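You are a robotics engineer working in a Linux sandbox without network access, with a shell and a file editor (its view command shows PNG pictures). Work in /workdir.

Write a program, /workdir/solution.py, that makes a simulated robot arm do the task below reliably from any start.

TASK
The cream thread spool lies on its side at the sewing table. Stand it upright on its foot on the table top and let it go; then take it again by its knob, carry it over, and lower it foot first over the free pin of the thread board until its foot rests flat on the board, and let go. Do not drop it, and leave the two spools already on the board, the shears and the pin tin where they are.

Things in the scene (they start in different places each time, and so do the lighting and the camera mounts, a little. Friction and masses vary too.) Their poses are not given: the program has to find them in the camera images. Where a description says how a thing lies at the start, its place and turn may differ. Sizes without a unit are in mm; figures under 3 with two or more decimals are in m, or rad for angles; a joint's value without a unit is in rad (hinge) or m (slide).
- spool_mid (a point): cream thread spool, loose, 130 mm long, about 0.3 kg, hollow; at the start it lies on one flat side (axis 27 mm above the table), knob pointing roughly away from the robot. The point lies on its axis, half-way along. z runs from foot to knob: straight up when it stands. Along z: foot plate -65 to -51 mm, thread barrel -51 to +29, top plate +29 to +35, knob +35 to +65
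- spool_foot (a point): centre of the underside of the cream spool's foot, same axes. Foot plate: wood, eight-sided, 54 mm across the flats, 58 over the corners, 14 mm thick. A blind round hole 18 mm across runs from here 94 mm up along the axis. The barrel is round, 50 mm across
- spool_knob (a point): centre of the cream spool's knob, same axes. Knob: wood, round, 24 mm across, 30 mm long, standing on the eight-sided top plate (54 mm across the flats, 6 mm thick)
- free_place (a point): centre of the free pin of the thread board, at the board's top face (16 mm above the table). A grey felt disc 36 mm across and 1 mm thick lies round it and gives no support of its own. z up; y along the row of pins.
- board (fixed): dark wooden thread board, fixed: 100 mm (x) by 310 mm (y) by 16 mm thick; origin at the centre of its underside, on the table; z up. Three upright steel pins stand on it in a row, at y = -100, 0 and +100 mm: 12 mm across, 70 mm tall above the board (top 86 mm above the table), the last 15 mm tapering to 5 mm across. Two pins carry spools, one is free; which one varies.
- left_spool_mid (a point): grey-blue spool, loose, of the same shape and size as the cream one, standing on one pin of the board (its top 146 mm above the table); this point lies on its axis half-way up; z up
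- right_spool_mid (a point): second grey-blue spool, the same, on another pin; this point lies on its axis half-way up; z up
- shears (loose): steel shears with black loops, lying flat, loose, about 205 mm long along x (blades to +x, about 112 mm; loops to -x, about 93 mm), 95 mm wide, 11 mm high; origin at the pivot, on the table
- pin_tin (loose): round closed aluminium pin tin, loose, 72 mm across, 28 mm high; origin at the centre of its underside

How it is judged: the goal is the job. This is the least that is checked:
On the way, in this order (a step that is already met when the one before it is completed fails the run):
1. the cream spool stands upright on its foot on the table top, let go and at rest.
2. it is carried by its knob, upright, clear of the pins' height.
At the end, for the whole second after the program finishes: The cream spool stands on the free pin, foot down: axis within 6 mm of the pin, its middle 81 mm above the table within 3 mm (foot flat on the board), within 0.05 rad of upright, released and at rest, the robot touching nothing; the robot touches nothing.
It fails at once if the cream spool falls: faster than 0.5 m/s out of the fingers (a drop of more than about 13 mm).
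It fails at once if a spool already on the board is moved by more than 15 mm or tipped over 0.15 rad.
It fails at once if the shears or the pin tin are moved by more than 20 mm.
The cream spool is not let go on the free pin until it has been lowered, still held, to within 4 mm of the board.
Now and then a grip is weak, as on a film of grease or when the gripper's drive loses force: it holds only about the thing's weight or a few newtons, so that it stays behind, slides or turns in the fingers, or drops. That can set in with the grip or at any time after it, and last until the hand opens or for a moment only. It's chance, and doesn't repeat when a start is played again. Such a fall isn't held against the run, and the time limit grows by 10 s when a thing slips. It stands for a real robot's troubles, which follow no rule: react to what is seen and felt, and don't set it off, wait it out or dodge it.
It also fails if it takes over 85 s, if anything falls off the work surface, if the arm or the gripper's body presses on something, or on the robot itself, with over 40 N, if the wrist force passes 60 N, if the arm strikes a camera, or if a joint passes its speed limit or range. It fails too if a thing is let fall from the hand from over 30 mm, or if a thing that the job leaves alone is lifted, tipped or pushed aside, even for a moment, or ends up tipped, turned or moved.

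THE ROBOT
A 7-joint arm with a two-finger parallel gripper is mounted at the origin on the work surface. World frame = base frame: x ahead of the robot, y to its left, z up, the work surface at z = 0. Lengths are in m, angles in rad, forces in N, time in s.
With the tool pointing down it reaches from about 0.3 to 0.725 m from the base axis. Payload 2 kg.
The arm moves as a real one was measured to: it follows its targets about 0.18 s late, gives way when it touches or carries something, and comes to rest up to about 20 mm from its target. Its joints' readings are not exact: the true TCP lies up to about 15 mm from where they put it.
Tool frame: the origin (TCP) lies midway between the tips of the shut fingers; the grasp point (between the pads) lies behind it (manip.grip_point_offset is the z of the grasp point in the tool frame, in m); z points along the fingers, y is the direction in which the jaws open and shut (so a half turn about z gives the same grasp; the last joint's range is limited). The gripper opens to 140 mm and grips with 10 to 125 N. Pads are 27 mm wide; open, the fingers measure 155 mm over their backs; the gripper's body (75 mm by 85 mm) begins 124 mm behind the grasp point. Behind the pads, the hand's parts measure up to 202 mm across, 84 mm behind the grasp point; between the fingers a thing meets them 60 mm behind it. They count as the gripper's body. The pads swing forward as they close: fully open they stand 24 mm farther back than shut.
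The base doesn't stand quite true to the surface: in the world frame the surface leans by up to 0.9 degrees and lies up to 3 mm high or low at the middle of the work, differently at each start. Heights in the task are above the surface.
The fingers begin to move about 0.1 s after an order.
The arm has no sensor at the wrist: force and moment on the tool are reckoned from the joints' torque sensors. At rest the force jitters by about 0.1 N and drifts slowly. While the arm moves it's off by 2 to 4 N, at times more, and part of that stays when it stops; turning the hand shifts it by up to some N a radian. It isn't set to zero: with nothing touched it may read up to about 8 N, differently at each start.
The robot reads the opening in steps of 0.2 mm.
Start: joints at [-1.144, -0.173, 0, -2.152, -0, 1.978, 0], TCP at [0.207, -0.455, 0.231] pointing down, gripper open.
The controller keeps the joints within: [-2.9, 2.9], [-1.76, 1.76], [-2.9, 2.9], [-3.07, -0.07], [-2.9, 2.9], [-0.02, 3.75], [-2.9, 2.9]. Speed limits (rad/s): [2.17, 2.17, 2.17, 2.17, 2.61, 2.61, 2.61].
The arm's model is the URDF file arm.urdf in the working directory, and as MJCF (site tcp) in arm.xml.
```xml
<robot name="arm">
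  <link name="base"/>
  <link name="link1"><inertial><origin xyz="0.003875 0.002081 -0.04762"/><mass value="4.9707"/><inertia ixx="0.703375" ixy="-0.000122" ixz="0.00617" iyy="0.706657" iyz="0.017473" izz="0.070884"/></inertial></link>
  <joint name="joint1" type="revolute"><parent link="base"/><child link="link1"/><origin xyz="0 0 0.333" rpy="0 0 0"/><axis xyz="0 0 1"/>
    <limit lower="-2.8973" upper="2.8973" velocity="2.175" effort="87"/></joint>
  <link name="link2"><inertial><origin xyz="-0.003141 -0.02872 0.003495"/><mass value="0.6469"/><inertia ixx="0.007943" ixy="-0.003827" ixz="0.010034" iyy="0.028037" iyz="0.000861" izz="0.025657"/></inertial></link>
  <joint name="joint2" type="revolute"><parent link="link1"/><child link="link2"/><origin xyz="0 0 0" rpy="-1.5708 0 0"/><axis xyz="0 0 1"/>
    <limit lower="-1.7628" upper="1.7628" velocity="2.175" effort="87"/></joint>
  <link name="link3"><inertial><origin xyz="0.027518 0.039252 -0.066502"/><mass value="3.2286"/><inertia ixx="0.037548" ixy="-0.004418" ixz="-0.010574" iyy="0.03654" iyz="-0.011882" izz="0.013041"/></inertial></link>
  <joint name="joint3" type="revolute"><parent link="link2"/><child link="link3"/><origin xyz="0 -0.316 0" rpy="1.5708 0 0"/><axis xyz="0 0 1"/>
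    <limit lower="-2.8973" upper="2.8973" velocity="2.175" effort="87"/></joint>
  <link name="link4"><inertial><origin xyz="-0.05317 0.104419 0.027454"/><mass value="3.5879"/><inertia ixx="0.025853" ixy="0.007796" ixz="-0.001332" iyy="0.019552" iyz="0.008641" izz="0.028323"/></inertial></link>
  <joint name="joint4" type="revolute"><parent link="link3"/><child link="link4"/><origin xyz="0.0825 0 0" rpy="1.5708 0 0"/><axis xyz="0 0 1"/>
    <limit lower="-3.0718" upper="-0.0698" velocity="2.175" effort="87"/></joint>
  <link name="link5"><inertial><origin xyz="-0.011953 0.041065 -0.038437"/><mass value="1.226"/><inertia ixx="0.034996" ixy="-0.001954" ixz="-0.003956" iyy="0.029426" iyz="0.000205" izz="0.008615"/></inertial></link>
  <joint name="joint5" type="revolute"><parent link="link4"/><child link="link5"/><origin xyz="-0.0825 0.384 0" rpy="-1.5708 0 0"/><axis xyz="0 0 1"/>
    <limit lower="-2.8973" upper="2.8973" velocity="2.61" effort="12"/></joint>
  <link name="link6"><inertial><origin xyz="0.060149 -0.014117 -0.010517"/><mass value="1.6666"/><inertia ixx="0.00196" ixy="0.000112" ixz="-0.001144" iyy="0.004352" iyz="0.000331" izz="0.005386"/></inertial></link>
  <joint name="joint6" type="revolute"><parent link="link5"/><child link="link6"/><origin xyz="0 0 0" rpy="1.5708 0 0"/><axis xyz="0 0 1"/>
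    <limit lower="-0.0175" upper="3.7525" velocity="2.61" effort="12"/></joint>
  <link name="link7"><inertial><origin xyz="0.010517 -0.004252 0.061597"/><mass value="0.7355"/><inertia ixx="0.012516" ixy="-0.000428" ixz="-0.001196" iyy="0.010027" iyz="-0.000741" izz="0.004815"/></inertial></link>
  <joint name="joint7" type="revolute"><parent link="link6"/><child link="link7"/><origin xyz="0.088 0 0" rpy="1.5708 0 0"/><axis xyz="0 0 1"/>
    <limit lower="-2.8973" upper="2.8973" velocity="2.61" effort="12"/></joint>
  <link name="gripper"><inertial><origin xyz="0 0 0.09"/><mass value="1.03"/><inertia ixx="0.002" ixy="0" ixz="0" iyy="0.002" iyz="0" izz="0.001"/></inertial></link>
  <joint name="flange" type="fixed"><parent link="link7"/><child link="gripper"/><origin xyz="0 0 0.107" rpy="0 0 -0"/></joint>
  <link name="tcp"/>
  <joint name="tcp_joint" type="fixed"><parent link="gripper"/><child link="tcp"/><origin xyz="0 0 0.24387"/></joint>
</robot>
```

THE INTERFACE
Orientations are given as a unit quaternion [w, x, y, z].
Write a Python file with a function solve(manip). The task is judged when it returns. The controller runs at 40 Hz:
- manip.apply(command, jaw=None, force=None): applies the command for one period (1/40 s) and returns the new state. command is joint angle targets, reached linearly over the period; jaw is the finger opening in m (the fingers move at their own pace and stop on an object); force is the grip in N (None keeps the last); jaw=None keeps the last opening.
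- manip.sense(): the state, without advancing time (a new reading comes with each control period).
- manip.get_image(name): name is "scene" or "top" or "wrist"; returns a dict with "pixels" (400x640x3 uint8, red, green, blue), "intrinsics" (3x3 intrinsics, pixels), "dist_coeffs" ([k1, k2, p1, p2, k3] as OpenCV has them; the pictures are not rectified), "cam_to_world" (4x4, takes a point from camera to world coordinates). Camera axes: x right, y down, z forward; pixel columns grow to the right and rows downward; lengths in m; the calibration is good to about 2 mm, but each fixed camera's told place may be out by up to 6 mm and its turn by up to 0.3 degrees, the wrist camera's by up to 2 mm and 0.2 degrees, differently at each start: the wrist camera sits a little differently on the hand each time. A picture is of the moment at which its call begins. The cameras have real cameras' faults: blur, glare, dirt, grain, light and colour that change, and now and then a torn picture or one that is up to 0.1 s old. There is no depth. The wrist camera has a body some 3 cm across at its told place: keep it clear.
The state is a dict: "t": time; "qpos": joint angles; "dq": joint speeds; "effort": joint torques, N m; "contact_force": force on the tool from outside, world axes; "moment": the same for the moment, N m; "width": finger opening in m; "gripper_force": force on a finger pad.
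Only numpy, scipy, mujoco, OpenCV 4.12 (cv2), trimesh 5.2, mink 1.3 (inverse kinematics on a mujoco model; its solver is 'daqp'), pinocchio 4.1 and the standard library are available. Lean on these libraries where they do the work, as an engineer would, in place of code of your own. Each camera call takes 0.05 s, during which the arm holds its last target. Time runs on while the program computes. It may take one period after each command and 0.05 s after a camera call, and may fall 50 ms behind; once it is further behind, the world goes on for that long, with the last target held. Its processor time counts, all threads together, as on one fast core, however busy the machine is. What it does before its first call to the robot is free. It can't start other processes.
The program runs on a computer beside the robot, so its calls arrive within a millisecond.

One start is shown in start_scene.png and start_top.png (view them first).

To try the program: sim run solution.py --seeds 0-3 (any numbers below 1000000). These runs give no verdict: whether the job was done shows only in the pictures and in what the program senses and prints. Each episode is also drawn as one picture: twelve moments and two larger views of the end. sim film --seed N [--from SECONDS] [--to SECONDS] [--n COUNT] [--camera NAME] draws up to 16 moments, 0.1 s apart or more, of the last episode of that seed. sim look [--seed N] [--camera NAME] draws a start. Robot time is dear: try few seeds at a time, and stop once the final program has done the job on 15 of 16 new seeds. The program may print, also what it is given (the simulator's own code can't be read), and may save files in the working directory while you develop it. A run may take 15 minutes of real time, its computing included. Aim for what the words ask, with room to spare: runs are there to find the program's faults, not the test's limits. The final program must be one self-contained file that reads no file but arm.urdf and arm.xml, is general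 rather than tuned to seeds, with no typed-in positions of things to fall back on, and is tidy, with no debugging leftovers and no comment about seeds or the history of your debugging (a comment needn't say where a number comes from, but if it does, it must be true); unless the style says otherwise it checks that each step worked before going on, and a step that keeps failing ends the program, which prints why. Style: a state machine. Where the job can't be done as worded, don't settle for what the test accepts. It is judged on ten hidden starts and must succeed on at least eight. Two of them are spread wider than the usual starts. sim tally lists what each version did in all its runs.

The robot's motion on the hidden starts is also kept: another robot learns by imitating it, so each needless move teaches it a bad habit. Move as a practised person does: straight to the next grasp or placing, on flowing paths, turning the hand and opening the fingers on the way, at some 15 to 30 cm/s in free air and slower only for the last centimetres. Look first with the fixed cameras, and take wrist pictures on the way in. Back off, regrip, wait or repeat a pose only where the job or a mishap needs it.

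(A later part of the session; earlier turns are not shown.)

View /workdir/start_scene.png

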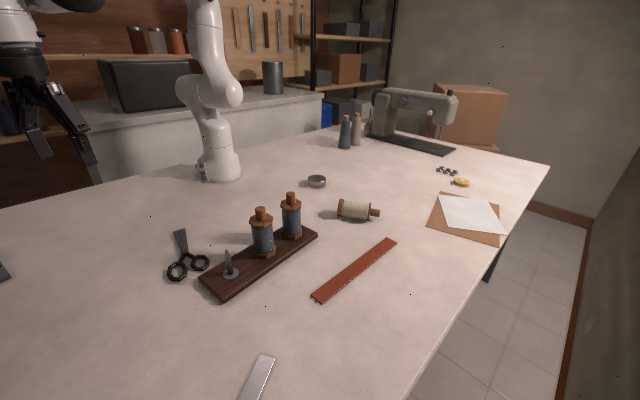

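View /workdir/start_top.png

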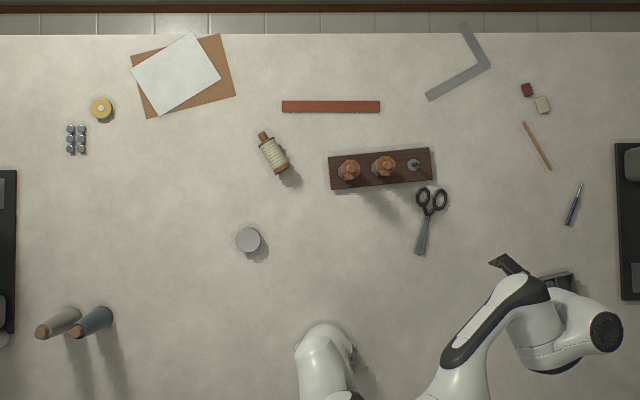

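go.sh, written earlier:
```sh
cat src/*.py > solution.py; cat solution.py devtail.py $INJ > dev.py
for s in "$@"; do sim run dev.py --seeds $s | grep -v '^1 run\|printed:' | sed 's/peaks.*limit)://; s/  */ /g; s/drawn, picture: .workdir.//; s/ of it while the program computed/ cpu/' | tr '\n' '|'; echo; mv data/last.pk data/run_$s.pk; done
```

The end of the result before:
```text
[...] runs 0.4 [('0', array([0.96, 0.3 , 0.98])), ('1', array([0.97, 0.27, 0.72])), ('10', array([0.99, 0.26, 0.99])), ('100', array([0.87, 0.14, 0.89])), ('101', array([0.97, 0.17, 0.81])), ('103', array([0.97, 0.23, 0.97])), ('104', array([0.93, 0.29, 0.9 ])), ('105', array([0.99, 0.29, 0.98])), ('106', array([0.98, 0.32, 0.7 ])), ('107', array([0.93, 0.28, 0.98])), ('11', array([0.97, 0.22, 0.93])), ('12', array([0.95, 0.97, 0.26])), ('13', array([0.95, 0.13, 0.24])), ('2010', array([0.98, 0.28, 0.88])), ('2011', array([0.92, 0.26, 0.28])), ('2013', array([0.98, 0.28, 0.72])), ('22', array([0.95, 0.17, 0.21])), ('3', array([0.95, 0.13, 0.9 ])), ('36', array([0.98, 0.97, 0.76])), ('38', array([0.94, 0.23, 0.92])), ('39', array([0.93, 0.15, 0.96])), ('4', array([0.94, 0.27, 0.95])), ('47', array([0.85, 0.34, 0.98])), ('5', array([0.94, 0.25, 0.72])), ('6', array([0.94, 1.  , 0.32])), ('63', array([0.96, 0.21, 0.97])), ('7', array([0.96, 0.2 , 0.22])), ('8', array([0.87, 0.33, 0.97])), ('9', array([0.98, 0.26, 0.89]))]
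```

```bash
cd /workdir && cat src/b_vision.py && cat t11.py
```

```bash
cd /workdir && cat src/e_job.py
```

```bash
cd /workdir && cat src/a_model.py src/c_motion.py
```

```bash
cd /workdir && cat src/d_plan.py go.sh dev.py an.py; ls
```

```text
# ---------------------------------------------------------------- vision

CELL = 0.004
GRID = np.stack(np.meshgrid(np.arange(0.12, 0.92, CELL), np.arange(-0.72, 0.72, CELL), [0.0],
                            indexing="ij"), -1)[:, :, 0]
Fit = namedtuple("Fit", "pose quality")
GOOD_FIT = 0.62

# Uncertainty of a guessed pose: shifts along and turns about the thing's own axes.
LYING_SIGMA = np.array([0.004, 0.02, 0.02, 0.2, 0.02, 0.02])
STANDING_SIGMA = np.array([0.02, 0.02, 0.004, 0.015, 0.015, 0.2])
GRIPPED_SIGMA = np.array([0.002, 0.002, 0.0002, 0.001, 0.001, 0.05])
RESETTLED_SIGMA = np.array([0.002, 0.0002, 0.0002, 0.001, 0.02, 0.005])
SLIPPING_SIGMA = np.array([0.006, 0.001, 0.006, 0.005, 0.08, 0.02])
BOARD_SIGMA = np.array([0.02, 0.02, 0.002, 0.007, 0.007, 0.1])


def better(*fits):
    return max(fits, key=lambda result: result.quality)


class Picture:
    """A calibrated picture with its colours scaled so that the table is white."""

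    def __init__(self, shot, correction=np.eye(4)):
        self.K, self.distortion = np.array(shot["intrinsics"]), np.array(shot["dist_coeffs"])
        self.pose = correction @ shot["cam_to_world"]
        self.origin = self.pose[:3, 3]
        self.rgb = cv2.GaussianBlur(shot["pixels"].astype(np.float32), (3, 3), 0.6)
        pixels = self.project(GRID[::5, ::5].reshape(-1, 3))
        table = self.sample(self.rgb, pixels)[self.contains(pixels)]
        if len(table) < 20:
            table = self.rgb[::8, ::8].reshape(-1, 3)
        bright = table[table[:, 1] >= 0.6 * np.percentile(table[:, 1], 90)]
        self.rgb = cv2.transform(self.rgb, np.diag(1 / np.maximum(np.median(bright, axis=0), 1)))

    def project(self, points):
        p = (points - self.origin) @ self.pose[:3, :3]
        xy = p[..., :2] / np.maximum(p[..., 2:], 1e-3)
        r2 = np.minimum(xy[..., :1] ** 2 + xy[..., 1:] ** 2, 9)
        xy *= 1 + r2 * (self.distortion[0] + r2 * self.distortion[1])
        return xy * self.K.diagonal()[:2] + self.K[:2, 2]

    def contains(self, pixels, border=0):
        return np.all((pixels >= border) & (pixels < np.array(self.rgb.shape[1::-1]) - 1 - border), axis=-1)

    @staticmethod
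    def sample(image, pixels):
        rows = pixels.reshape(len(pixels), -1, 2).astype(np.float32)
        values = cv2.remap(image, rows, None, cv2.INTER_LINEAR, borderMode=cv2.BORDER_REPLICATE)
        return values.reshape(pixels.shape[:-1] + image.shape[2:])

    def colour_at(self, points):
        return self.sample(self.rgb, self.project(points))


def woodness(rgb):
    """0 for grey, rising to 1 for the spools' reddish wood."""
    r, g, b = np.moveaxis(rgb, -1, 0)
    return np.clip(((r - g) / (r + g + 0.1) - 0.035) / 0.09, 0, 1)


def creamness(rgb):
    """0 for grey or wood, rising to 1 for the cream thread."""
    r, g, b = np.moveaxis(rgb, -1, 0)
    return np.clip(((g - b) / (g + b + 0.1) - 0.01) / 0.05, 0, 1) * (1 - woodness(rgb)) * np.clip(g / 0.4, 0, 1)


def polygon_edges(vertices, spacing):
    """Points along a closed polygon, as rows of position and tangent."""
    rows = []
    for a, b in zip(vertices, np.roll(vertices, -1, axis=0)):
        count = max(2, round(np.linalg.norm(b - a) / spacing))
        rows += [np.r_[a + (b - a) * s, unit(b - a)] for s in (np.arange(count) + 0.7) / (count + 0.4)]
    return np.array(rows)


def rim_edges(radius, centre, sides):
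    if sides:
        return polygon_edges(corners(radius, sides) + centre, 0.005)
    count = round(radius / 0.0007)
    return np.c_[ring(radius, count) + centre, ring(1, count, np.pi / 2)]


class SpoolShape:
    RIMS = np.vstack([rim_edges(radius, z * Z, sides)
                      for _, radius, low, high, sides in SPOOL_PARTS for z in (low, high)])

    def put(self, world, T):
        world.put("spool", T)

    def edges(self, eye):
        """The rims, and the outlines of the round parts as seen from eye (spool frame)."""
        rows = [self.RIMS]
        for _, radius, low, high, sides in SPOOL_PARTS:
            if not sides:
                spread = np.arccos(radius / max(np.hypot(*eye[:2]), radius))
                z = np.arange(low + 0.004, high - 0.002, 0.005)
                for angle in heading(eye) + spread * np.array([-1, 1]):
                    rows.append(np.c_[ring(radius, 1, angle) + np.outer(z, Z), np.tile(Z, (len(z), 1))])
        return np.vstack(rows)


SPOOL = SpoolShape()


class BoardShape:
    def __init__(self, free):
        self.free = free
        outline = BOARD_HALF * [(1, 1, 0), (-1, 1, 0), (-1, -1, 0), (1, -1, 0)]
        felt = rim_edges(FELT[1], PIN_Y[free] * Y + FELT[3] * Z, 0)
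        _, radius, _, high, _ = NEIGHBOUR_PARTS[2]
        plates = [rim_edges(radius, y * Y + (BOARD_TOP + SPOOL_HALF + high) * Z, 0) for y in np.delete(PIN_Y, free)]
        self.rows = np.vstack([polygon_edges(outline + z * Z, 0.011) for z in (0, BOARD_TOP)] + [felt] + plates)

    def put(self, world, T):
        world.put_board(T, self.free)

    def edges(self, eye):
        return self.rows


def match_edges(world, picture, shape, T, reach):
    """Seek each visible edge of the shape up to reach pixels either side of where it should be.

    Returns the offsets (pixels), their Jacobian, how telling each edge is and how clearly it
    shows; or None if too few are in view. The Jacobian's columns are a shift and a turn in the
    shape's frame, and the spread of bright areas into dark ones.
    """
    rows = shape.edges(transform(inv(T), picture.origin))
    points, tangents = transform(T, rows[:, :3]), rows[:, 3:] @ T[:3, :3].T
    rays = points - picture.origin
    depth = np.linalg.norm(rays, axis=1)
    aside = unit(np.cross(rays, tangents)) * (1.2 * depth / picture.K[0, 0])[:, None]
    geom, distance = world.cast(picture.origin, np.vstack([rays, rays + aside, rays - aside]))
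    _, ahead, behind = np.split(world.colours[geom], 3)
    contrast = np.nan_to_num(ahead - behind)
    pixels = picture.project(points)
    keep = contrast.any(axis=1) & (distance[:len(rays)] > depth - 0.001) & picture.contains(pixels, reach + 2)
    if keep.sum() < 20:
        return None
    points, tangents, aside, contrast, pixels = (a[keep] for a in (points, tangents, aside, contrast, pixels))

    step = 1e-4
    normals = unit(picture.project(points + step * tangents) - pixels)[:, ::-1] * (1, -1)
    normals *= np.sign(np.sum(normals * (picture.project(points + aside) - pixels), axis=1))[:, None]
    by_shift = np.einsum("nki,ni->nk", picture.project(points[:, None] + step * T[:3, :3].T) - pixels[:, None],
                         normals) / step
    brighter = contrast.mean(axis=1, keepdims=True)
    jacobian = np.c_[by_shift, np.cross(rows[keep, :3], by_shift), np.tanh(5 * brighter)]

    # Brightness counts for little, so that shadows are not taken for edges.
    probe = unit(contrast - 0.88 * brighter)
    along = np.arange(-reach - 2, reach + 2.1, 0.5)
    colours = picture.sample(picture.rgb, pixels[:, None] + along[:, None] * normals[:, None])
    slope = 2 * gaussian_filter1d(np.einsum("nkc,nc->nk", colours, probe), 1.2, order=1, mode="nearest")
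    best = 3 + np.argmax((slope * np.exp(-0.3 * (along / reach) ** 2))[:, 3:-3], axis=1)
    left, peak, right = (slope[np.arange(len(best)), best + k] for k in (-1, 0, 1))
    offsets = along[best] + 0.5 * np.clip((right - left) / np.maximum(2 * (2 * peak - left - right), 1e-6), -1, 1)
    expected = np.sum(probe * contrast, axis=1)
    # Where no wood colour shows, the edge lies in deep shade and may be a shadow's own.
    warmth = (colours[:, np.abs(along) <= 3] @ (1, 0, -1)).max(axis=1)
    telling = (np.clip(warmth / 0.12, 0.3, 1) * np.minimum(expected / 0.4, 1)) ** 2
    return offsets, jacobian, telling, np.clip((peak / expected - 0.02) / 0.08, 0, 1)


def fit(world, picture, shape, guess, sigma, reaches=(8, 4, 2)):
    """Refine a pose on the picture's edges; sigma is the guess's uncertainty in its own axes.

    The quality is the share of the visible edges that were found where they should be.
    """
    sigma = np.r_[sigma, 0.3]
    state = np.zeros(7)
    for reach in reaches:
        T = guess @ pose(state[:3], state[3:6])
        shape.put(world, T)
        world.update()
        if not (matches := match_edges(world, picture, shape, T, reach)):
            return Fit(guess, 0.0)
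        offsets, J, telling, clear = matches
        offsets = offsets + J[:, :6] @ state[:6]
        for scale in reach * np.array([0.8, 0.5, 0.3, 0.25]):
            robust = telling * clear / (1 + ((offsets - J @ state) / scale) ** 2)
            state = np.linalg.solve((J.T * robust) @ J + np.diag(sigma ** -2), (J.T * robust) @ offsets)
    found = (np.abs(offsets - J @ state) < 1.0) & (clear > 0.3)
    return Fit(guess @ pose(state[:3], state[3:6]), np.average(found, weights=telling))


def spool_scores(picture, poses):
    """How well the picture's colours agree with the cream spool at each pose (at most 1)."""
    centre, axis = poses[:, :3, 3], poses[:, :3, 2]
    side = unit(np.cross(axis, picture.origin - centre))
    frame = np.stack([np.cross(side, axis), side, axis], axis=1)

    def colours(spots):
        return picture.colour_at(centre[:, None] + np.array(spots) / 1000 @ frame)

    # Spots in mm: towards the camera, sideways, along the axis.
    foot = woodness(colours([(27, 0, -58), (20, 19, -58), (20, -19, -58)])).mean(axis=1)
    head = woodness(colours([(20, 19, 33), (20, -19, 33), (12, 0, 44), (12, 0, 58)])).mean(axis=1)
    thread = creamness(colours([(21, y, z) for y in (-14, 14) for z in (-40, -12, 16)])).mean(axis=1)
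    around = colours([(0, y, z) for y in (-40, 40) for z in (-58, -11, 40)])
    return np.cbrt(foot * head * thread) - 0.7 * np.mean(woodness(around) + 0.5 * creamness(around), axis=1)


def best_spool(world, picture, poses, sigma, tries=3):
    """Fit the spool from the few distinct poses whose colours agree best with the picture."""
    scores = spool_scores(picture, poses)
    best = Fit(poses[0], 0.0)
    for _ in range(tries):
        guess = poses[np.argmax(scores)]
        if scores.max() < 0.1:
            break
        result = fit(world, picture, SPOOL, guess, sigma, (5, 3, 2, 2))
        if result.quality > best.quality and spool_scores(picture, result.pose[None])[0] > 0.1:
            best = result
        scores[(np.linalg.norm(poses[:, :3, 3] - guess[:3, 3], axis=1) < 0.02)
               & (poses[:, :3, 2] @ guess[:3, 2] > 0.95)] = -1
    return best


def find_spool(world, picture, upright, support=0.0):
    """Search for the spool, lying or standing, on a surface of height support."""
    places = GRID[::2, ::2] + (support + (SPOOL_HALF if upright else LYING_HEIGHT)) * Z
    pixels = picture.project(places)
    colours = picture.sample(picture.rgb, pixels)
    wood, cream = woodness(colours), creamness(colours)
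    promise = cv2.blur(cream, (3, 3)) * cv2.dilate(wood, np.ones((15, 15))) * picture.contains(pixels)
    promise *= 1 - cv2.blur(np.maximum(wood, cream), (21, 21))
    places = places.reshape(-1, 3)[np.argsort(-promise.ravel())[:3000 if upright else 250]]
    turns = [standing(0, 0, 0)] if upright else [lying(0, 0, yaw) for yaw in np.radians(range(0, 360, 15))]
    poses = np.tile(turns, (len(places), 1, 1))
    poses[:, :3, 3] = np.repeat(places, len(turns), axis=0)
    return best_spool(world, picture, poses, STANDING_SIGMA if upright else LYING_SIGMA)


def board_guesses(picture, count=2):
    """Poses of the most board-like dark rectangles."""
    shade = cv2.pyrDown(np.log(picture.colour_at(GRID + BOARD_TOP * Z)[..., 2] + 0.1))
    u, v = np.mgrid[-23:24, -23:24] * 2 * CELL
    yaws, scores = np.radians(range(-90, 90, 6)), []
    for yaw in yaws:
        outside = np.maximum(np.abs(u * np.cos(yaw) + v * np.sin(yaw)) - BOARD_HALF[0],
                             np.abs(v * np.cos(yaw) - u * np.sin(yaw)) - BOARD_HALF[1])
        rim, surround = (-0.02 < outside) & (outside < 0), (0 < outside) & (outside < 0.02)
        scores.append(cv2.filter2D(shade, -1, surround / surround.sum() - rim / rim.sum()))
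    scores = np.array(scores)
    for _ in range(count):
        k, i, j = np.unravel_index(np.argmax(scores), scores.shape)
        scores[:, max(i - 12, 0):i + 13, max(j - 12, 0):j + 13] = -1
        yield pose(GRID[2 * i, 2 * j], yaws[k] * Z)


def free_pin(pictures, board):
    """A taken pin shows wood at its foot and at its top plate, the free one at neither."""
    spots = np.vstack([ring(0.013, 12) + BOARD_TOP * Z, ring(0.018, 24) + (BOARD_TOP + 0.1) * Z])
    return int(np.argmin([sum(np.mean(picture.colour_at(transform(board, spots + y * Y)) @ (1, 0, -1))
                              for picture in pictures) for y in PIN_Y]))


def find_board(world, top, scene):
    """The board's fit, averaged over the two fixed cameras, and the index of its free pin."""
    found = []
    for guess in itertools.chain(board_guesses(top), board_guesses(scene)):
        shape = BoardShape(free_pin((top, scene), guess))
        a, b = (fit(world, picture, shape, guess, BOARD_SIGMA, (7, 4, 3, 2)) for picture in (top, scene))
        share = b.quality ** 4 / (a.quality ** 4 + b.quality ** 4 + 1e-9)
        found.append(Fit(plus(a.pose, share * minus(b.pose, a.pose)), (a.quality + b.quality) / 2))
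        if found[-1].quality > 0.75:
            break
    best = better(*found)
    return best, free_pin((top, scene), best.pose)


def free_room(top, spool):
    """For each cell of GRID, the distance to anything but bare table and the lying spool."""
    colours = cv2.GaussianBlur(top.colour_at(GRID + LYING_HEIGHT * Z), (0, 0), 1.0)
    along_x, along_y = np.gradient(np.log(colours.mean(axis=2) + 0.05))
    along_x -= np.median(along_x, axis=1, keepdims=True)  # flicker bands run along y
    slope = np.hypot(along_x, along_y)
    taken = (slope > max(0.014, 4.5 * np.median(slope))) | (woodness(colours) > 0.5)
    _, label, stats, _ = cv2.connectedComponentsWithStats(taken.astype(np.uint8))
    taken &= stats[label, cv2.CC_STAT_AREA] > 5
    local = transform(inv(spool), GRID + spool[2, 3] * Z)
    taken &= (np.hypot(local[..., 0], local[..., 1]) > 0.044) | (np.abs(local[..., 2]) > 0.082)
    return CELL * cv2.distanceTransform((~taken).astype(np.uint8), cv2.DIST_L2, 5)


class Track:
    """A resting thing's pose, refined from picture to picture. A median drops stale or torn ones."""

    def __init__(self, world, shape, guess, sigma, good=GOOD_FIT):
        self.world, self.shape, self.guess, self.sigma, self.good = world, shape, guess, sigma, good
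        self.sightings = deque(maxlen=3)

    @property
    def pose(self):
        return plus(self.guess, np.median(self.sightings, axis=0)) if self.sightings else self.guess

    @property
    def steady(self):
        """Whether two recent sightings agree."""
        return any(np.linalg.norm((a - b)[:3] * (1, 1, 0.5)) < 0.003
                   for a, b in itertools.combinations(self.sightings, 2))

    def update(self, picture):
        start = plus(self.guess, minus(self.pose, self.guess) * (1, 1, 0, 0, 0, 1))
        result = fit(self.world, picture, self.shape, start, self.sigma, (6, 3, 2))
        if result.quality < 0.8:
            result = better(result, fit(self.world, picture, self.shape, start, self.sigma, (14, 8, 4, 2)))
        if result.quality > self.good:
            self.sightings.append(minus(result.pose, self.guess))
        self.shape.put(self.world, self.pose)


from an import *
import glob,time
np.set_printoptions(precision=2); cv2.setNumThreads(1)
s,ims=pickle.load(open('data/st_0.pk','rb')); rng=np.random.default_rng(0)
def hazy(sh,h): p=sh['pixels'].astype(float); return dict(sh,pixels=np.uint8(np.clip(p*(1-h)+h*np.median(p[150:300,200:440],axis=(0,1))+rng.normal(0,3*(h>0),p.shape),0,255)))
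for h in (0,.4):
    bad=[];t=time.time()
    for f in sorted(glob.glob('looks/top*')):
        sh=dict(ims['top']); sh['pixels']=cv2.imread(f)[...,::-1]; w.put_board(pose(-9*Z),0); w.put_robot(s['qpos'],.14)
        r=find_spool(w,Picture(hazy(sh,h)),False)
        if r.quality<.8 or r.pose[0,2]<.1: bad.append((f[10:-4],round(float(r.quality),2)))
    print('looks',h,bad,(time.time()-t)/168); bad=[]
    for f in sorted(glob.glob('data/run_*')):
        L=pickle.load(open(f,'rb'))['ims'][:2]; w.put('spool',pose(-9*Z)); P=[Picture(hazy(x[2],h)) for x in L]; b,free=find_board(w,*P); w.put_board(b.pose,free); r=[find_spool(w,p,False).quality for p in P]
        if min(*r,b.quality)<.8: bad.append((f[9:-3],np.array([b.quality]+r)))
    print('runs',h,bad)
```

```text
# ---------------------------------------------------------------- the job

PICTURE_INTERVAL = 0.3
MAX_TRIES = 5  # of any one state
GRIP_GIVE = 0.008  # the fingers have lost a part when they are this much closer than its width
PIN_SEARCH = np.vstack([np.zeros((2, 3)), ring(0.005, 3)])  # where to aim after each miss of the pin
# Slides and turns to try when the spool is not where the fingers took it.
SLIPS = np.array([pose((x, 0, z), turn * Y) for x in (-0.008, 0, 0.008, 0.016)
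                  for z in np.arange(-0.03, 0.031, 0.006) for turn in np.arange(-0.9, 0.91, 0.15)])


class Touch:
    """Feels a descending hand meet something: the force rises, and the hand falls behind and stalls."""

    def __init__(self, arm):
        self.arm, self.history = arm, deque(maxlen=44)

    def felt(self, force):
        arm = self.arm
        self.history.append(np.r_[arm.force[2], arm.deviation[2], arm.tool[2, 3], arm.trim])
        pushed, behind = (self.history[-1] - np.median(self.history, axis=0))[:2]
        stalled = len(self.history) > 8 and np.ptp(np.array(self.history)[-5:, 2]) < 0.0012
        return pushed > force and behind > 0.002 and stalled

    def rest(self):
        """Take the pressure off, leaving the hand where it is."""
        arm = self.arm
        arm.trim = self.history[-min(10, len(self.history))][3:].copy()
        arm.load = 0.0
        arm.rest_at(arm.q)


class Patience:
    """Allows a number of seconds from its first check on."""

    def __init__(self, arm, seconds):
        self.arm, self.seconds, self.since = arm, seconds, np.inf

    def check(self, complaint):
        self.since = min(self.since, self.arm.t)
        if self.arm.t - self.since > self.seconds:
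            raise Mishap(complaint)


class Job:
    """The state machine. Each state is a method that returns the next one; a Mishap leads to recover.

    survey -> take_barrel -> put_down -> take_knob -> thread_on_pin -> release
    """

    def __init__(self, manip):
        self.manip = manip
        self.kinematics = Kinematics()
        self.world = World()
        self.arm = Arm(manip, self.kinematics)
        self.home = self.arm.tool
        self.planner = None
        self.spool = None  # its pose where it was last at rest
        self.held = None  # its pose in the tool frame while it is gripped
        self.target = None  # where it is to be put down
        self.seated = False  # whether it was lowered down the pin and let go
        self.grip_width = 0.0
        self.resettled = False  # whether it may have shifted since it was last seen in the fingers
        self.slips_seen = self.pin_misses = 0
        self.last_picture = -np.inf

    def say(self, text):
        print(f"{self.arm.t:5.1f} s  {text}")

    def run(self):
        state, visits = self.survey, Counter()
        trouble = "no grip lets the spool be stood up"
        while state:
            name = state.__name__
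            visits[name] += 1
            if visits[name] > MAX_TRIES and state != self.recover:
                raise GiveUp(f"{name} was tried {MAX_TRIES} times; the last trouble: {trouble}")
            self.say(name)
            try:
                state = state()
            except Mishap as mishap:
                trouble = str(mishap)
                self.say(f"{name} did not work: {trouble}")
                state = self.recover if self.planner else self.survey

    # ------------------------------------------------------------ states

    def survey(self):
        """Find the board, the spool and the bare table with the fixed cameras."""
        top, scene = self.look("top"), self.look("scene")
        board, free = find_board(self.world, top, scene)
        if board.quality < GOOD_FIT:
            raise Mishap("the board is not seen")
        self.world.put_board(board.pose, free)
        spool = find_spool(self.world, top, upright=False)
        if spool.quality < 0.8:
            spool = better(spool, find_spool(self.world, scene, upright=False))
        if spool.quality < GOOD_FIT:
            raise Mishap("the cream spool is not seen")
        self.spool = lying(*spool.pose[:2, 3], heading(spool.pose[:3, 2]))
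        self.planner = Planner(self.world, self.kinematics, free_room(top, self.spool), board.pose, free)
        return self.take_barrel

    def take_barrel(self):
        """Grip the lying spool's barrel with the hand leaning over the knob."""
        self.spool = levelled(self.spool)
        grasp, path, self.target = self.planner.pick(self.arm.reference, self.spool)
        self.arm.jaw = BARREL_OPENING
        track = Track(self.world, SPOOL, self.spool, LYING_SIGMA)
        self.close_in(path, track, lambda spool: levelled(spool) @ grasp, sight=0.2, gate=0.055)
        self.grip(BARREL_WIDTH, track.pose)
        return self.put_down

    def put_down(self):
        """Turn the spool upright on the way to a bare spot, lower it until it touches and let go.

        From a grip that cannot stand it up, it is laid down to be taken again.
        """
        planner, spool = self.planner, self.arm.tool @ self.held
        for targets in ([self.target], planner.placings(spool, upright=True), planner.placings(spool, upright=False)):
            if placing := planner.place(self.arm.reference, self.held, targets):
                self.target, path = placing
                upright = lean(self.target) < 0.5
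                self.lower_to_table(path, careful=upright and self.arm.grips_firmly)
                self.let_go(WIDE_OPENING if upright else BARREL_OPENING)
                if not upright:
                    return self.find_again
                self.spool[2, 3] = np.clip(self.spool[2, 3], SPOOL_HALF - 0.005, SPOOL_HALF + 0.005)
                return self.take_knob
        raise GiveUp("the spool cannot be put down from this grip")

    def take_knob(self):
        """Swing the open hand up round the standing spool and grip its knob from above."""
        path, self.arm.jaw = self.planner.to_knob(self.arm.reference, self.spool, self.arm.jaw)
        goal, knob = path.poses[-1], KNOB_GRASP[:3, 3]
        track = Track(self.world, SPOOL, righted(self.spool), STANDING_SIGMA)
        self.close_in(path, track, lambda spool: shifted(goal, transform(spool, knob) - goal[:3, 3]),
                      sight=0.13, gate=0.03)
        self.grip(KNOB_WIDTH, track.pose)
        return self.thread_on_pin

    def thread_on_pin(self):
        """Carry the spool over the free pin, line it up by wrist pictures and lower it to the board."""
        arm, planner = self.arm, self.planner
        path = planner.to_pin(arm.reference, facing(self.held, X))
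        board = Track(self.world, BoardShape(planner.free), righted(planner.board), BOARD_SIGMA)
        tip = OVERRUN + PIN_TOP - BOARD_TOP  # path left when the foot is level with the pin's tip
        move = Move(arm, path, slow=[(0, OVERRUN + 0.004), (tip - 0.005, tip + 0.006)])
        touch, patience, entering = Touch(arm), Patience(arm, 4.0), False
        while True:
            near = move.remaining < tip + 0.2
            if (near or self.resettled) and not entering and (picture := self.glance()):
                if near:
                    board.update(picture)
                    planner.board = board.pose
                self.watch_spool(picture)
            seat = planner.pin + PIN_SEARCH[self.pin_misses % len(PIN_SEARCH)]
            foot = transform(self.held, -SPOOL_HALF * Z)
            move.correct(np.r_[seat - OVERRUN * Z - transform(path.poses[-1], foot), 0, 0, 0])
            miss = transform(arm.tool, foot) - seat
            if not entering and move.remaining < tip + 0.018:
                entering = board.steady and np.hypot(*miss[:2]) < 0.002
                patience.check("the spool cannot be lined up with the pin")
            move.step(0.0 if entering else tip + 0.008)
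            self.check_grip(firm=move.remaining > tip + 0.05)
            if touch.felt(4.0 if miss[2] < 0.005 else 8.0) and move.remaining < tip + 0.03:
                break
            if move.done:
                raise Mishap("the board was not felt")
        touch.rest()
        # A firm stop well down the pin is the board, even if the knob has slid in the fingers.
        if miss[2] > 0.025:
            self.pin_misses += 1
            raise Mishap(f"the spool stopped {1000 * miss[2]:.0f} mm above the board")
        self.say(f"the foot met the board {1000 * miss[2]:+.1f} mm from the height seen")
        return self.release

    def release(self):
        """Let go, rise clear and check that the spool stands on the pin."""
        self.let_go(KNOB_OPENING)
        track = Track(self.world, SPOOL, righted(self.spool), STANDING_SIGMA, good=0.5)
        move, patience = Move(self.arm, self.planner.rise(self.arm.reference, 0.06)), Patience(self.arm, 1.0)
        while not (move.done and track.sightings):
            if not track.steady and (picture := self.glance()):
                track.update(picture)
            move.step()
            if move.done:
                patience.check("the spool is not seen standing on the pin")
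        if not self.on_pin(track.pose):
            raise Mishap("the spool does not stand on the pin")
        self.arm.stay(0.15)
        return None

    def recover(self):
        """Stop, and choose the way on by whether and how the spool is still held."""
        arm = self.arm
        arm.stay(0.2)
        if self.held is None or arm.width < self.grip_width - GRIP_GIVE:
            self.held, arm.load = None, 0.0
            return self.find_again
        slipped = self.moved_in_hand(self.look("wrist"))
        if slipped is not None:
            self.held = slipped
        if self.grip_width == KNOB_WIDTH:
            return self.thread_on_pin if slipped is None and arm.grips_firmly else self.set_back
        if not arm.grips_firmly and lean(arm.tool @ self.held) > 1.2:
            self.target = self.spool
        return self.put_down

    def set_back(self):
        """Stand the loosely held spool on the table, so as to take its knob afresh."""
        self.lower_to_table(self.planner.set_back(self.arm.reference, self.held), careful=False)
        self.let_go(BARREL_OPENING)
        return self.find_again

    def find_again(self):
        """Find where the spool has come to rest, moving the hand out of the way only if need be."""
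        arm = self.arm
        arm.set_jaw(BARREL_OPENING)
        for retreat in (None, lambda q: self.planner.rise(q, max(0.22 - arm.tool[2, 3], 0.03)),
                        lambda q: self.planner.route(q, [self.home, self.home], (0.25,))):
            if retreat and (path := retreat(arm.reference)):
                move = Move(arm, path)
                while not move.done:
                    move.step()
                    self.check_force()
            arm.stay(0.25)
            if (spool := self.resting_spool()) is not None:
                self.spool = spool
                if self.on_pin(spool) and self.seated:
                    return None
                return self.take_knob if lean(spool) < 0.5 else self.take_barrel
        raise Mishap("the spool is not seen lying or standing anywhere")

    # ------------------------------------------------------------ senses

    def look(self, camera):
        state, shot = self.manip.sense(), self.manip.get_image(camera)
        q = state["qpos"] + Arm.READING_OFFSET
        self.world.put_robot(q, state["width"])
        if self.held is not None:
            SPOOL.put(self.world, self.kinematics.tool(q) @ self.held)
        if camera != "wrist":
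            return Picture(shot)
        return Picture(shot, self.kinematics.tool(q) @ inv(self.kinematics.tool(state["qpos"])))

    def glance(self):
        """A wrist picture, if it is time for another."""
        if self.arm.t - self.last_picture < PICTURE_INTERVAL:
            return None
        self.last_picture = self.arm.t
        return self.look("wrist")

    def on_pin(self, spool):
        off = spool[:3, 3] - self.planner.pin - SPOOL_HALF * Z
        return np.hypot(*off[:2]) < 0.02 and abs(off[2]) < 0.015 and lean(spool) < 0.1

    def resting_spool(self):
        """The spool's pose if some camera shows it twice in the same place, or None."""
        found = []
        for camera in ("wrist", "scene", "top"):
            picture = self.look(camera)
            upright = [standing(*self.spool[:2, 3], 0), pose(self.planner.pin + SPOOL_HALF * Z)]
            fits = [fit(self.world, picture, SPOOL, T @ pose(rotvec=yaw * Z), STANDING_SIGMA)
                    for T in upright for yaw in (0, 0.26, 0.52)]
            fits += [find_spool(self.world, picture, *case) for case in itertools.product((0, 1), (0, BOARD_TOP))]
            fits = [Fit(T, quality * self.planner.supports(T)) for T, quality in fits]
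            found.append((better(*fits), camera))
            if found[-1][0].quality > 0.85:
                break
        first, camera = max(found, key=lambda item: item[0].quality)
        if first.quality < 0.7:
            return None
        self.arm.stay(0.15)
        second = fit(self.world, self.look(camera), SPOOL, first.pose,
                     STANDING_SIGMA if lean(first.pose) < 0.5 else LYING_SIGMA * (1, 1, 1, 1, 8, 1))
        still = np.linalg.norm(minus(second.pose, first.pose)[:3]) < 0.008
        return second.pose if still and second.quality > GOOD_FIT else None

    def moved_in_hand(self, picture):
        """The spool's pose in the tool frame if it has slid or turned far in the fingers, or None."""
        tool = self.arm.tool
        result = fit(self.world, picture, SPOOL, tool @ self.held, SLIPPING_SIGMA, (6, 3, 2))
        if result.quality < 0.5 and self.grip_width == BARREL_WIDTH:
            result = better(result, best_spool(self.world, picture, tool @ self.held @ SLIPS, SLIPPING_SIGMA, 2))
        held = inv(tool) @ result.pose
        slide, turn = np.split(minus(held, self.held), 2)
        moved = abs(slide[0]) > 0.008 or slide[2] > 0.016 or np.linalg.norm(turn) > 0.17
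        return held if moved and result.quality > GOOD_FIT else None

    def watch_spool(self, picture):
        """Follow how the spool sits in the fingers. A slip must show twice, as a picture may be torn."""
        if self.resettled and self.arm.grips_firmly:
            result = fit(self.world, picture, SPOOL, self.arm.tool @ self.held, RESETTLED_SIGMA, (5, 3, 2))
            if result.quality > GOOD_FIT:
                self.held, self.resettled = inv(self.arm.tool) @ result.pose, False
        self.slips_seen = 0 if self.moved_in_hand(picture) is None else self.slips_seen + 1
        if self.slips_seen == 2:
            self.slips_seen = 0
            raise Mishap("the spool moved in the fingers")

    def check_force(self):
        if np.linalg.norm(self.arm.force - self.arm.idle_force) > 25:
            self.arm.rest_at(self.arm.q)
            self.arm.trim *= 0.5
            raise Mishap("the hand met something")

    def check_grip(self, firm):
        if self.arm.width < self.grip_width - GRIP_GIVE:
            raise Mishap("the spool slipped out of the fingers")
        if firm and not self.arm.grips_firmly:
            raise Mishap("the grip went weak")
        if self.arm.grip_faltered and not self.resettled:
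            self.say("the grip faltered")
            self.resettled = True
            # A slide along the line of sight hardly shows in the pictures, so allow for one.
            if self.grip_width == KNOB_WIDTH:
                self.held = shifted(self.held, 0.005 * Z)
        self.check_force()

    # ------------------------------------------------------------ actions

    def close_in(self, path, track, aim, sight, gate):
        """Run the path to aim(spool pose), looking over its last sight metres.

        The hand enters the last gate metres only once the spool is seen.
        """
        arm = self.arm
        move, patience, seen = Move(arm, path, slow=[(0, 0)]), Patience(arm, 3.0), False
        while True:
            if move.remaining < sight and (move.remaining > 0.008 or not seen) and (picture := self.glance()):
                track.update(picture)
                seen = seen or track.steady
            goal = aim(track.pose)
            move.correct(minus(goal, path.poses[-1]))
            move.step(0.0 if seen else 0.01 if track.sightings else gate)
            self.check_force()
            if move.remaining < gate + 0.002:
                patience.check("the hand does not reach the spool" if seen else "the spool is not seen there")
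            if move.done and np.linalg.norm(minus(goal, arm.tool)[:3]) < 0.003:
                return

    def grip(self, width, spool):
        """Close on the part that is width across, and note how the spool sits in the fingers."""
        arm = self.arm
        self.spool, self.grip_width = spool, width
        arm.set_jaw(0.0)
        if not -GRIP_GIVE < arm.width - width < 0.008:
            raise Mishap(f"the fingers closed to {1000 * arm.width:.0f} mm, not {1000 * width:.0f} mm")
        if not arm.grips_firmly:
            raise Mishap("the grip is weak")
        # The pads centre the spool between them and square its axis to themselves.
        held = inv(arm.tool) @ spool
        held = plus(held, held[1, 2] * np.r_[0, 0, 0, np.cross(Y, held[:3, 2])] - held[1, 3] * np.eye(6)[1])
        seen = fit(self.world, self.look("wrist"), SPOOL, arm.tool @ held, GRIPPED_SIGMA, (3, 2))
        nudge = minus(inv(arm.tool) @ seen.pose, held)[:3] * (seen.quality > GOOD_FIT)
        self.held, arm.load = shifted(held, np.clip(nudge, -0.002, 0.002)), SPOOL_WEIGHT
        self.last_picture, self.resettled = arm.t, False

    def lower_to_table(self, path, careful):
        """Run the path, which ends OVERRUN too low, until the spool is felt to touch.

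        If careful, a slip on the way or a grip that is weak from the outset is a mishap.
        """
        move, touch = Move(self.arm, path, slow=[(0, OVERRUN + 0.005)]), Touch(self.arm)
        while not (touch.felt(3.0) and move.remaining < OVERRUN + 0.03):
            # In a weak grip the spool slides up on landing, so that little is felt.
            if move.done or (move.remaining < OVERRUN - 0.004 and not self.arm.grips_firmly):
                self.arm.stay(0.2)
                break
            near = 0.012 < move.remaining - OVERRUN < 0.07
            if careful and (near or self.resettled) and (picture := self.glance()):
                self.watch_spool(picture)
            move.step()
            self.check_grip(firm=careful and move.position < 0.08)
        touch.rest()
        self.say(f"put down with its middle at {1000 * (self.arm.tool @ self.held)[2, 3]:.0f} mm")

    def let_go(self, opening):
        self.spool, self.held, self.arm.load = self.arm.tool @ self.held, None, 0.0
        self.seated = self.on_pin(self.spool)
        self.arm.set_jaw(opening)


def solve(manip):
    cv2.setNumThreads(1)
    try:
        Job(manip).run()
        print("Done: the cream spool stands on the free pin.")
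    except GiveUp as reason:
        print(f"Giving up: {reason}")
```

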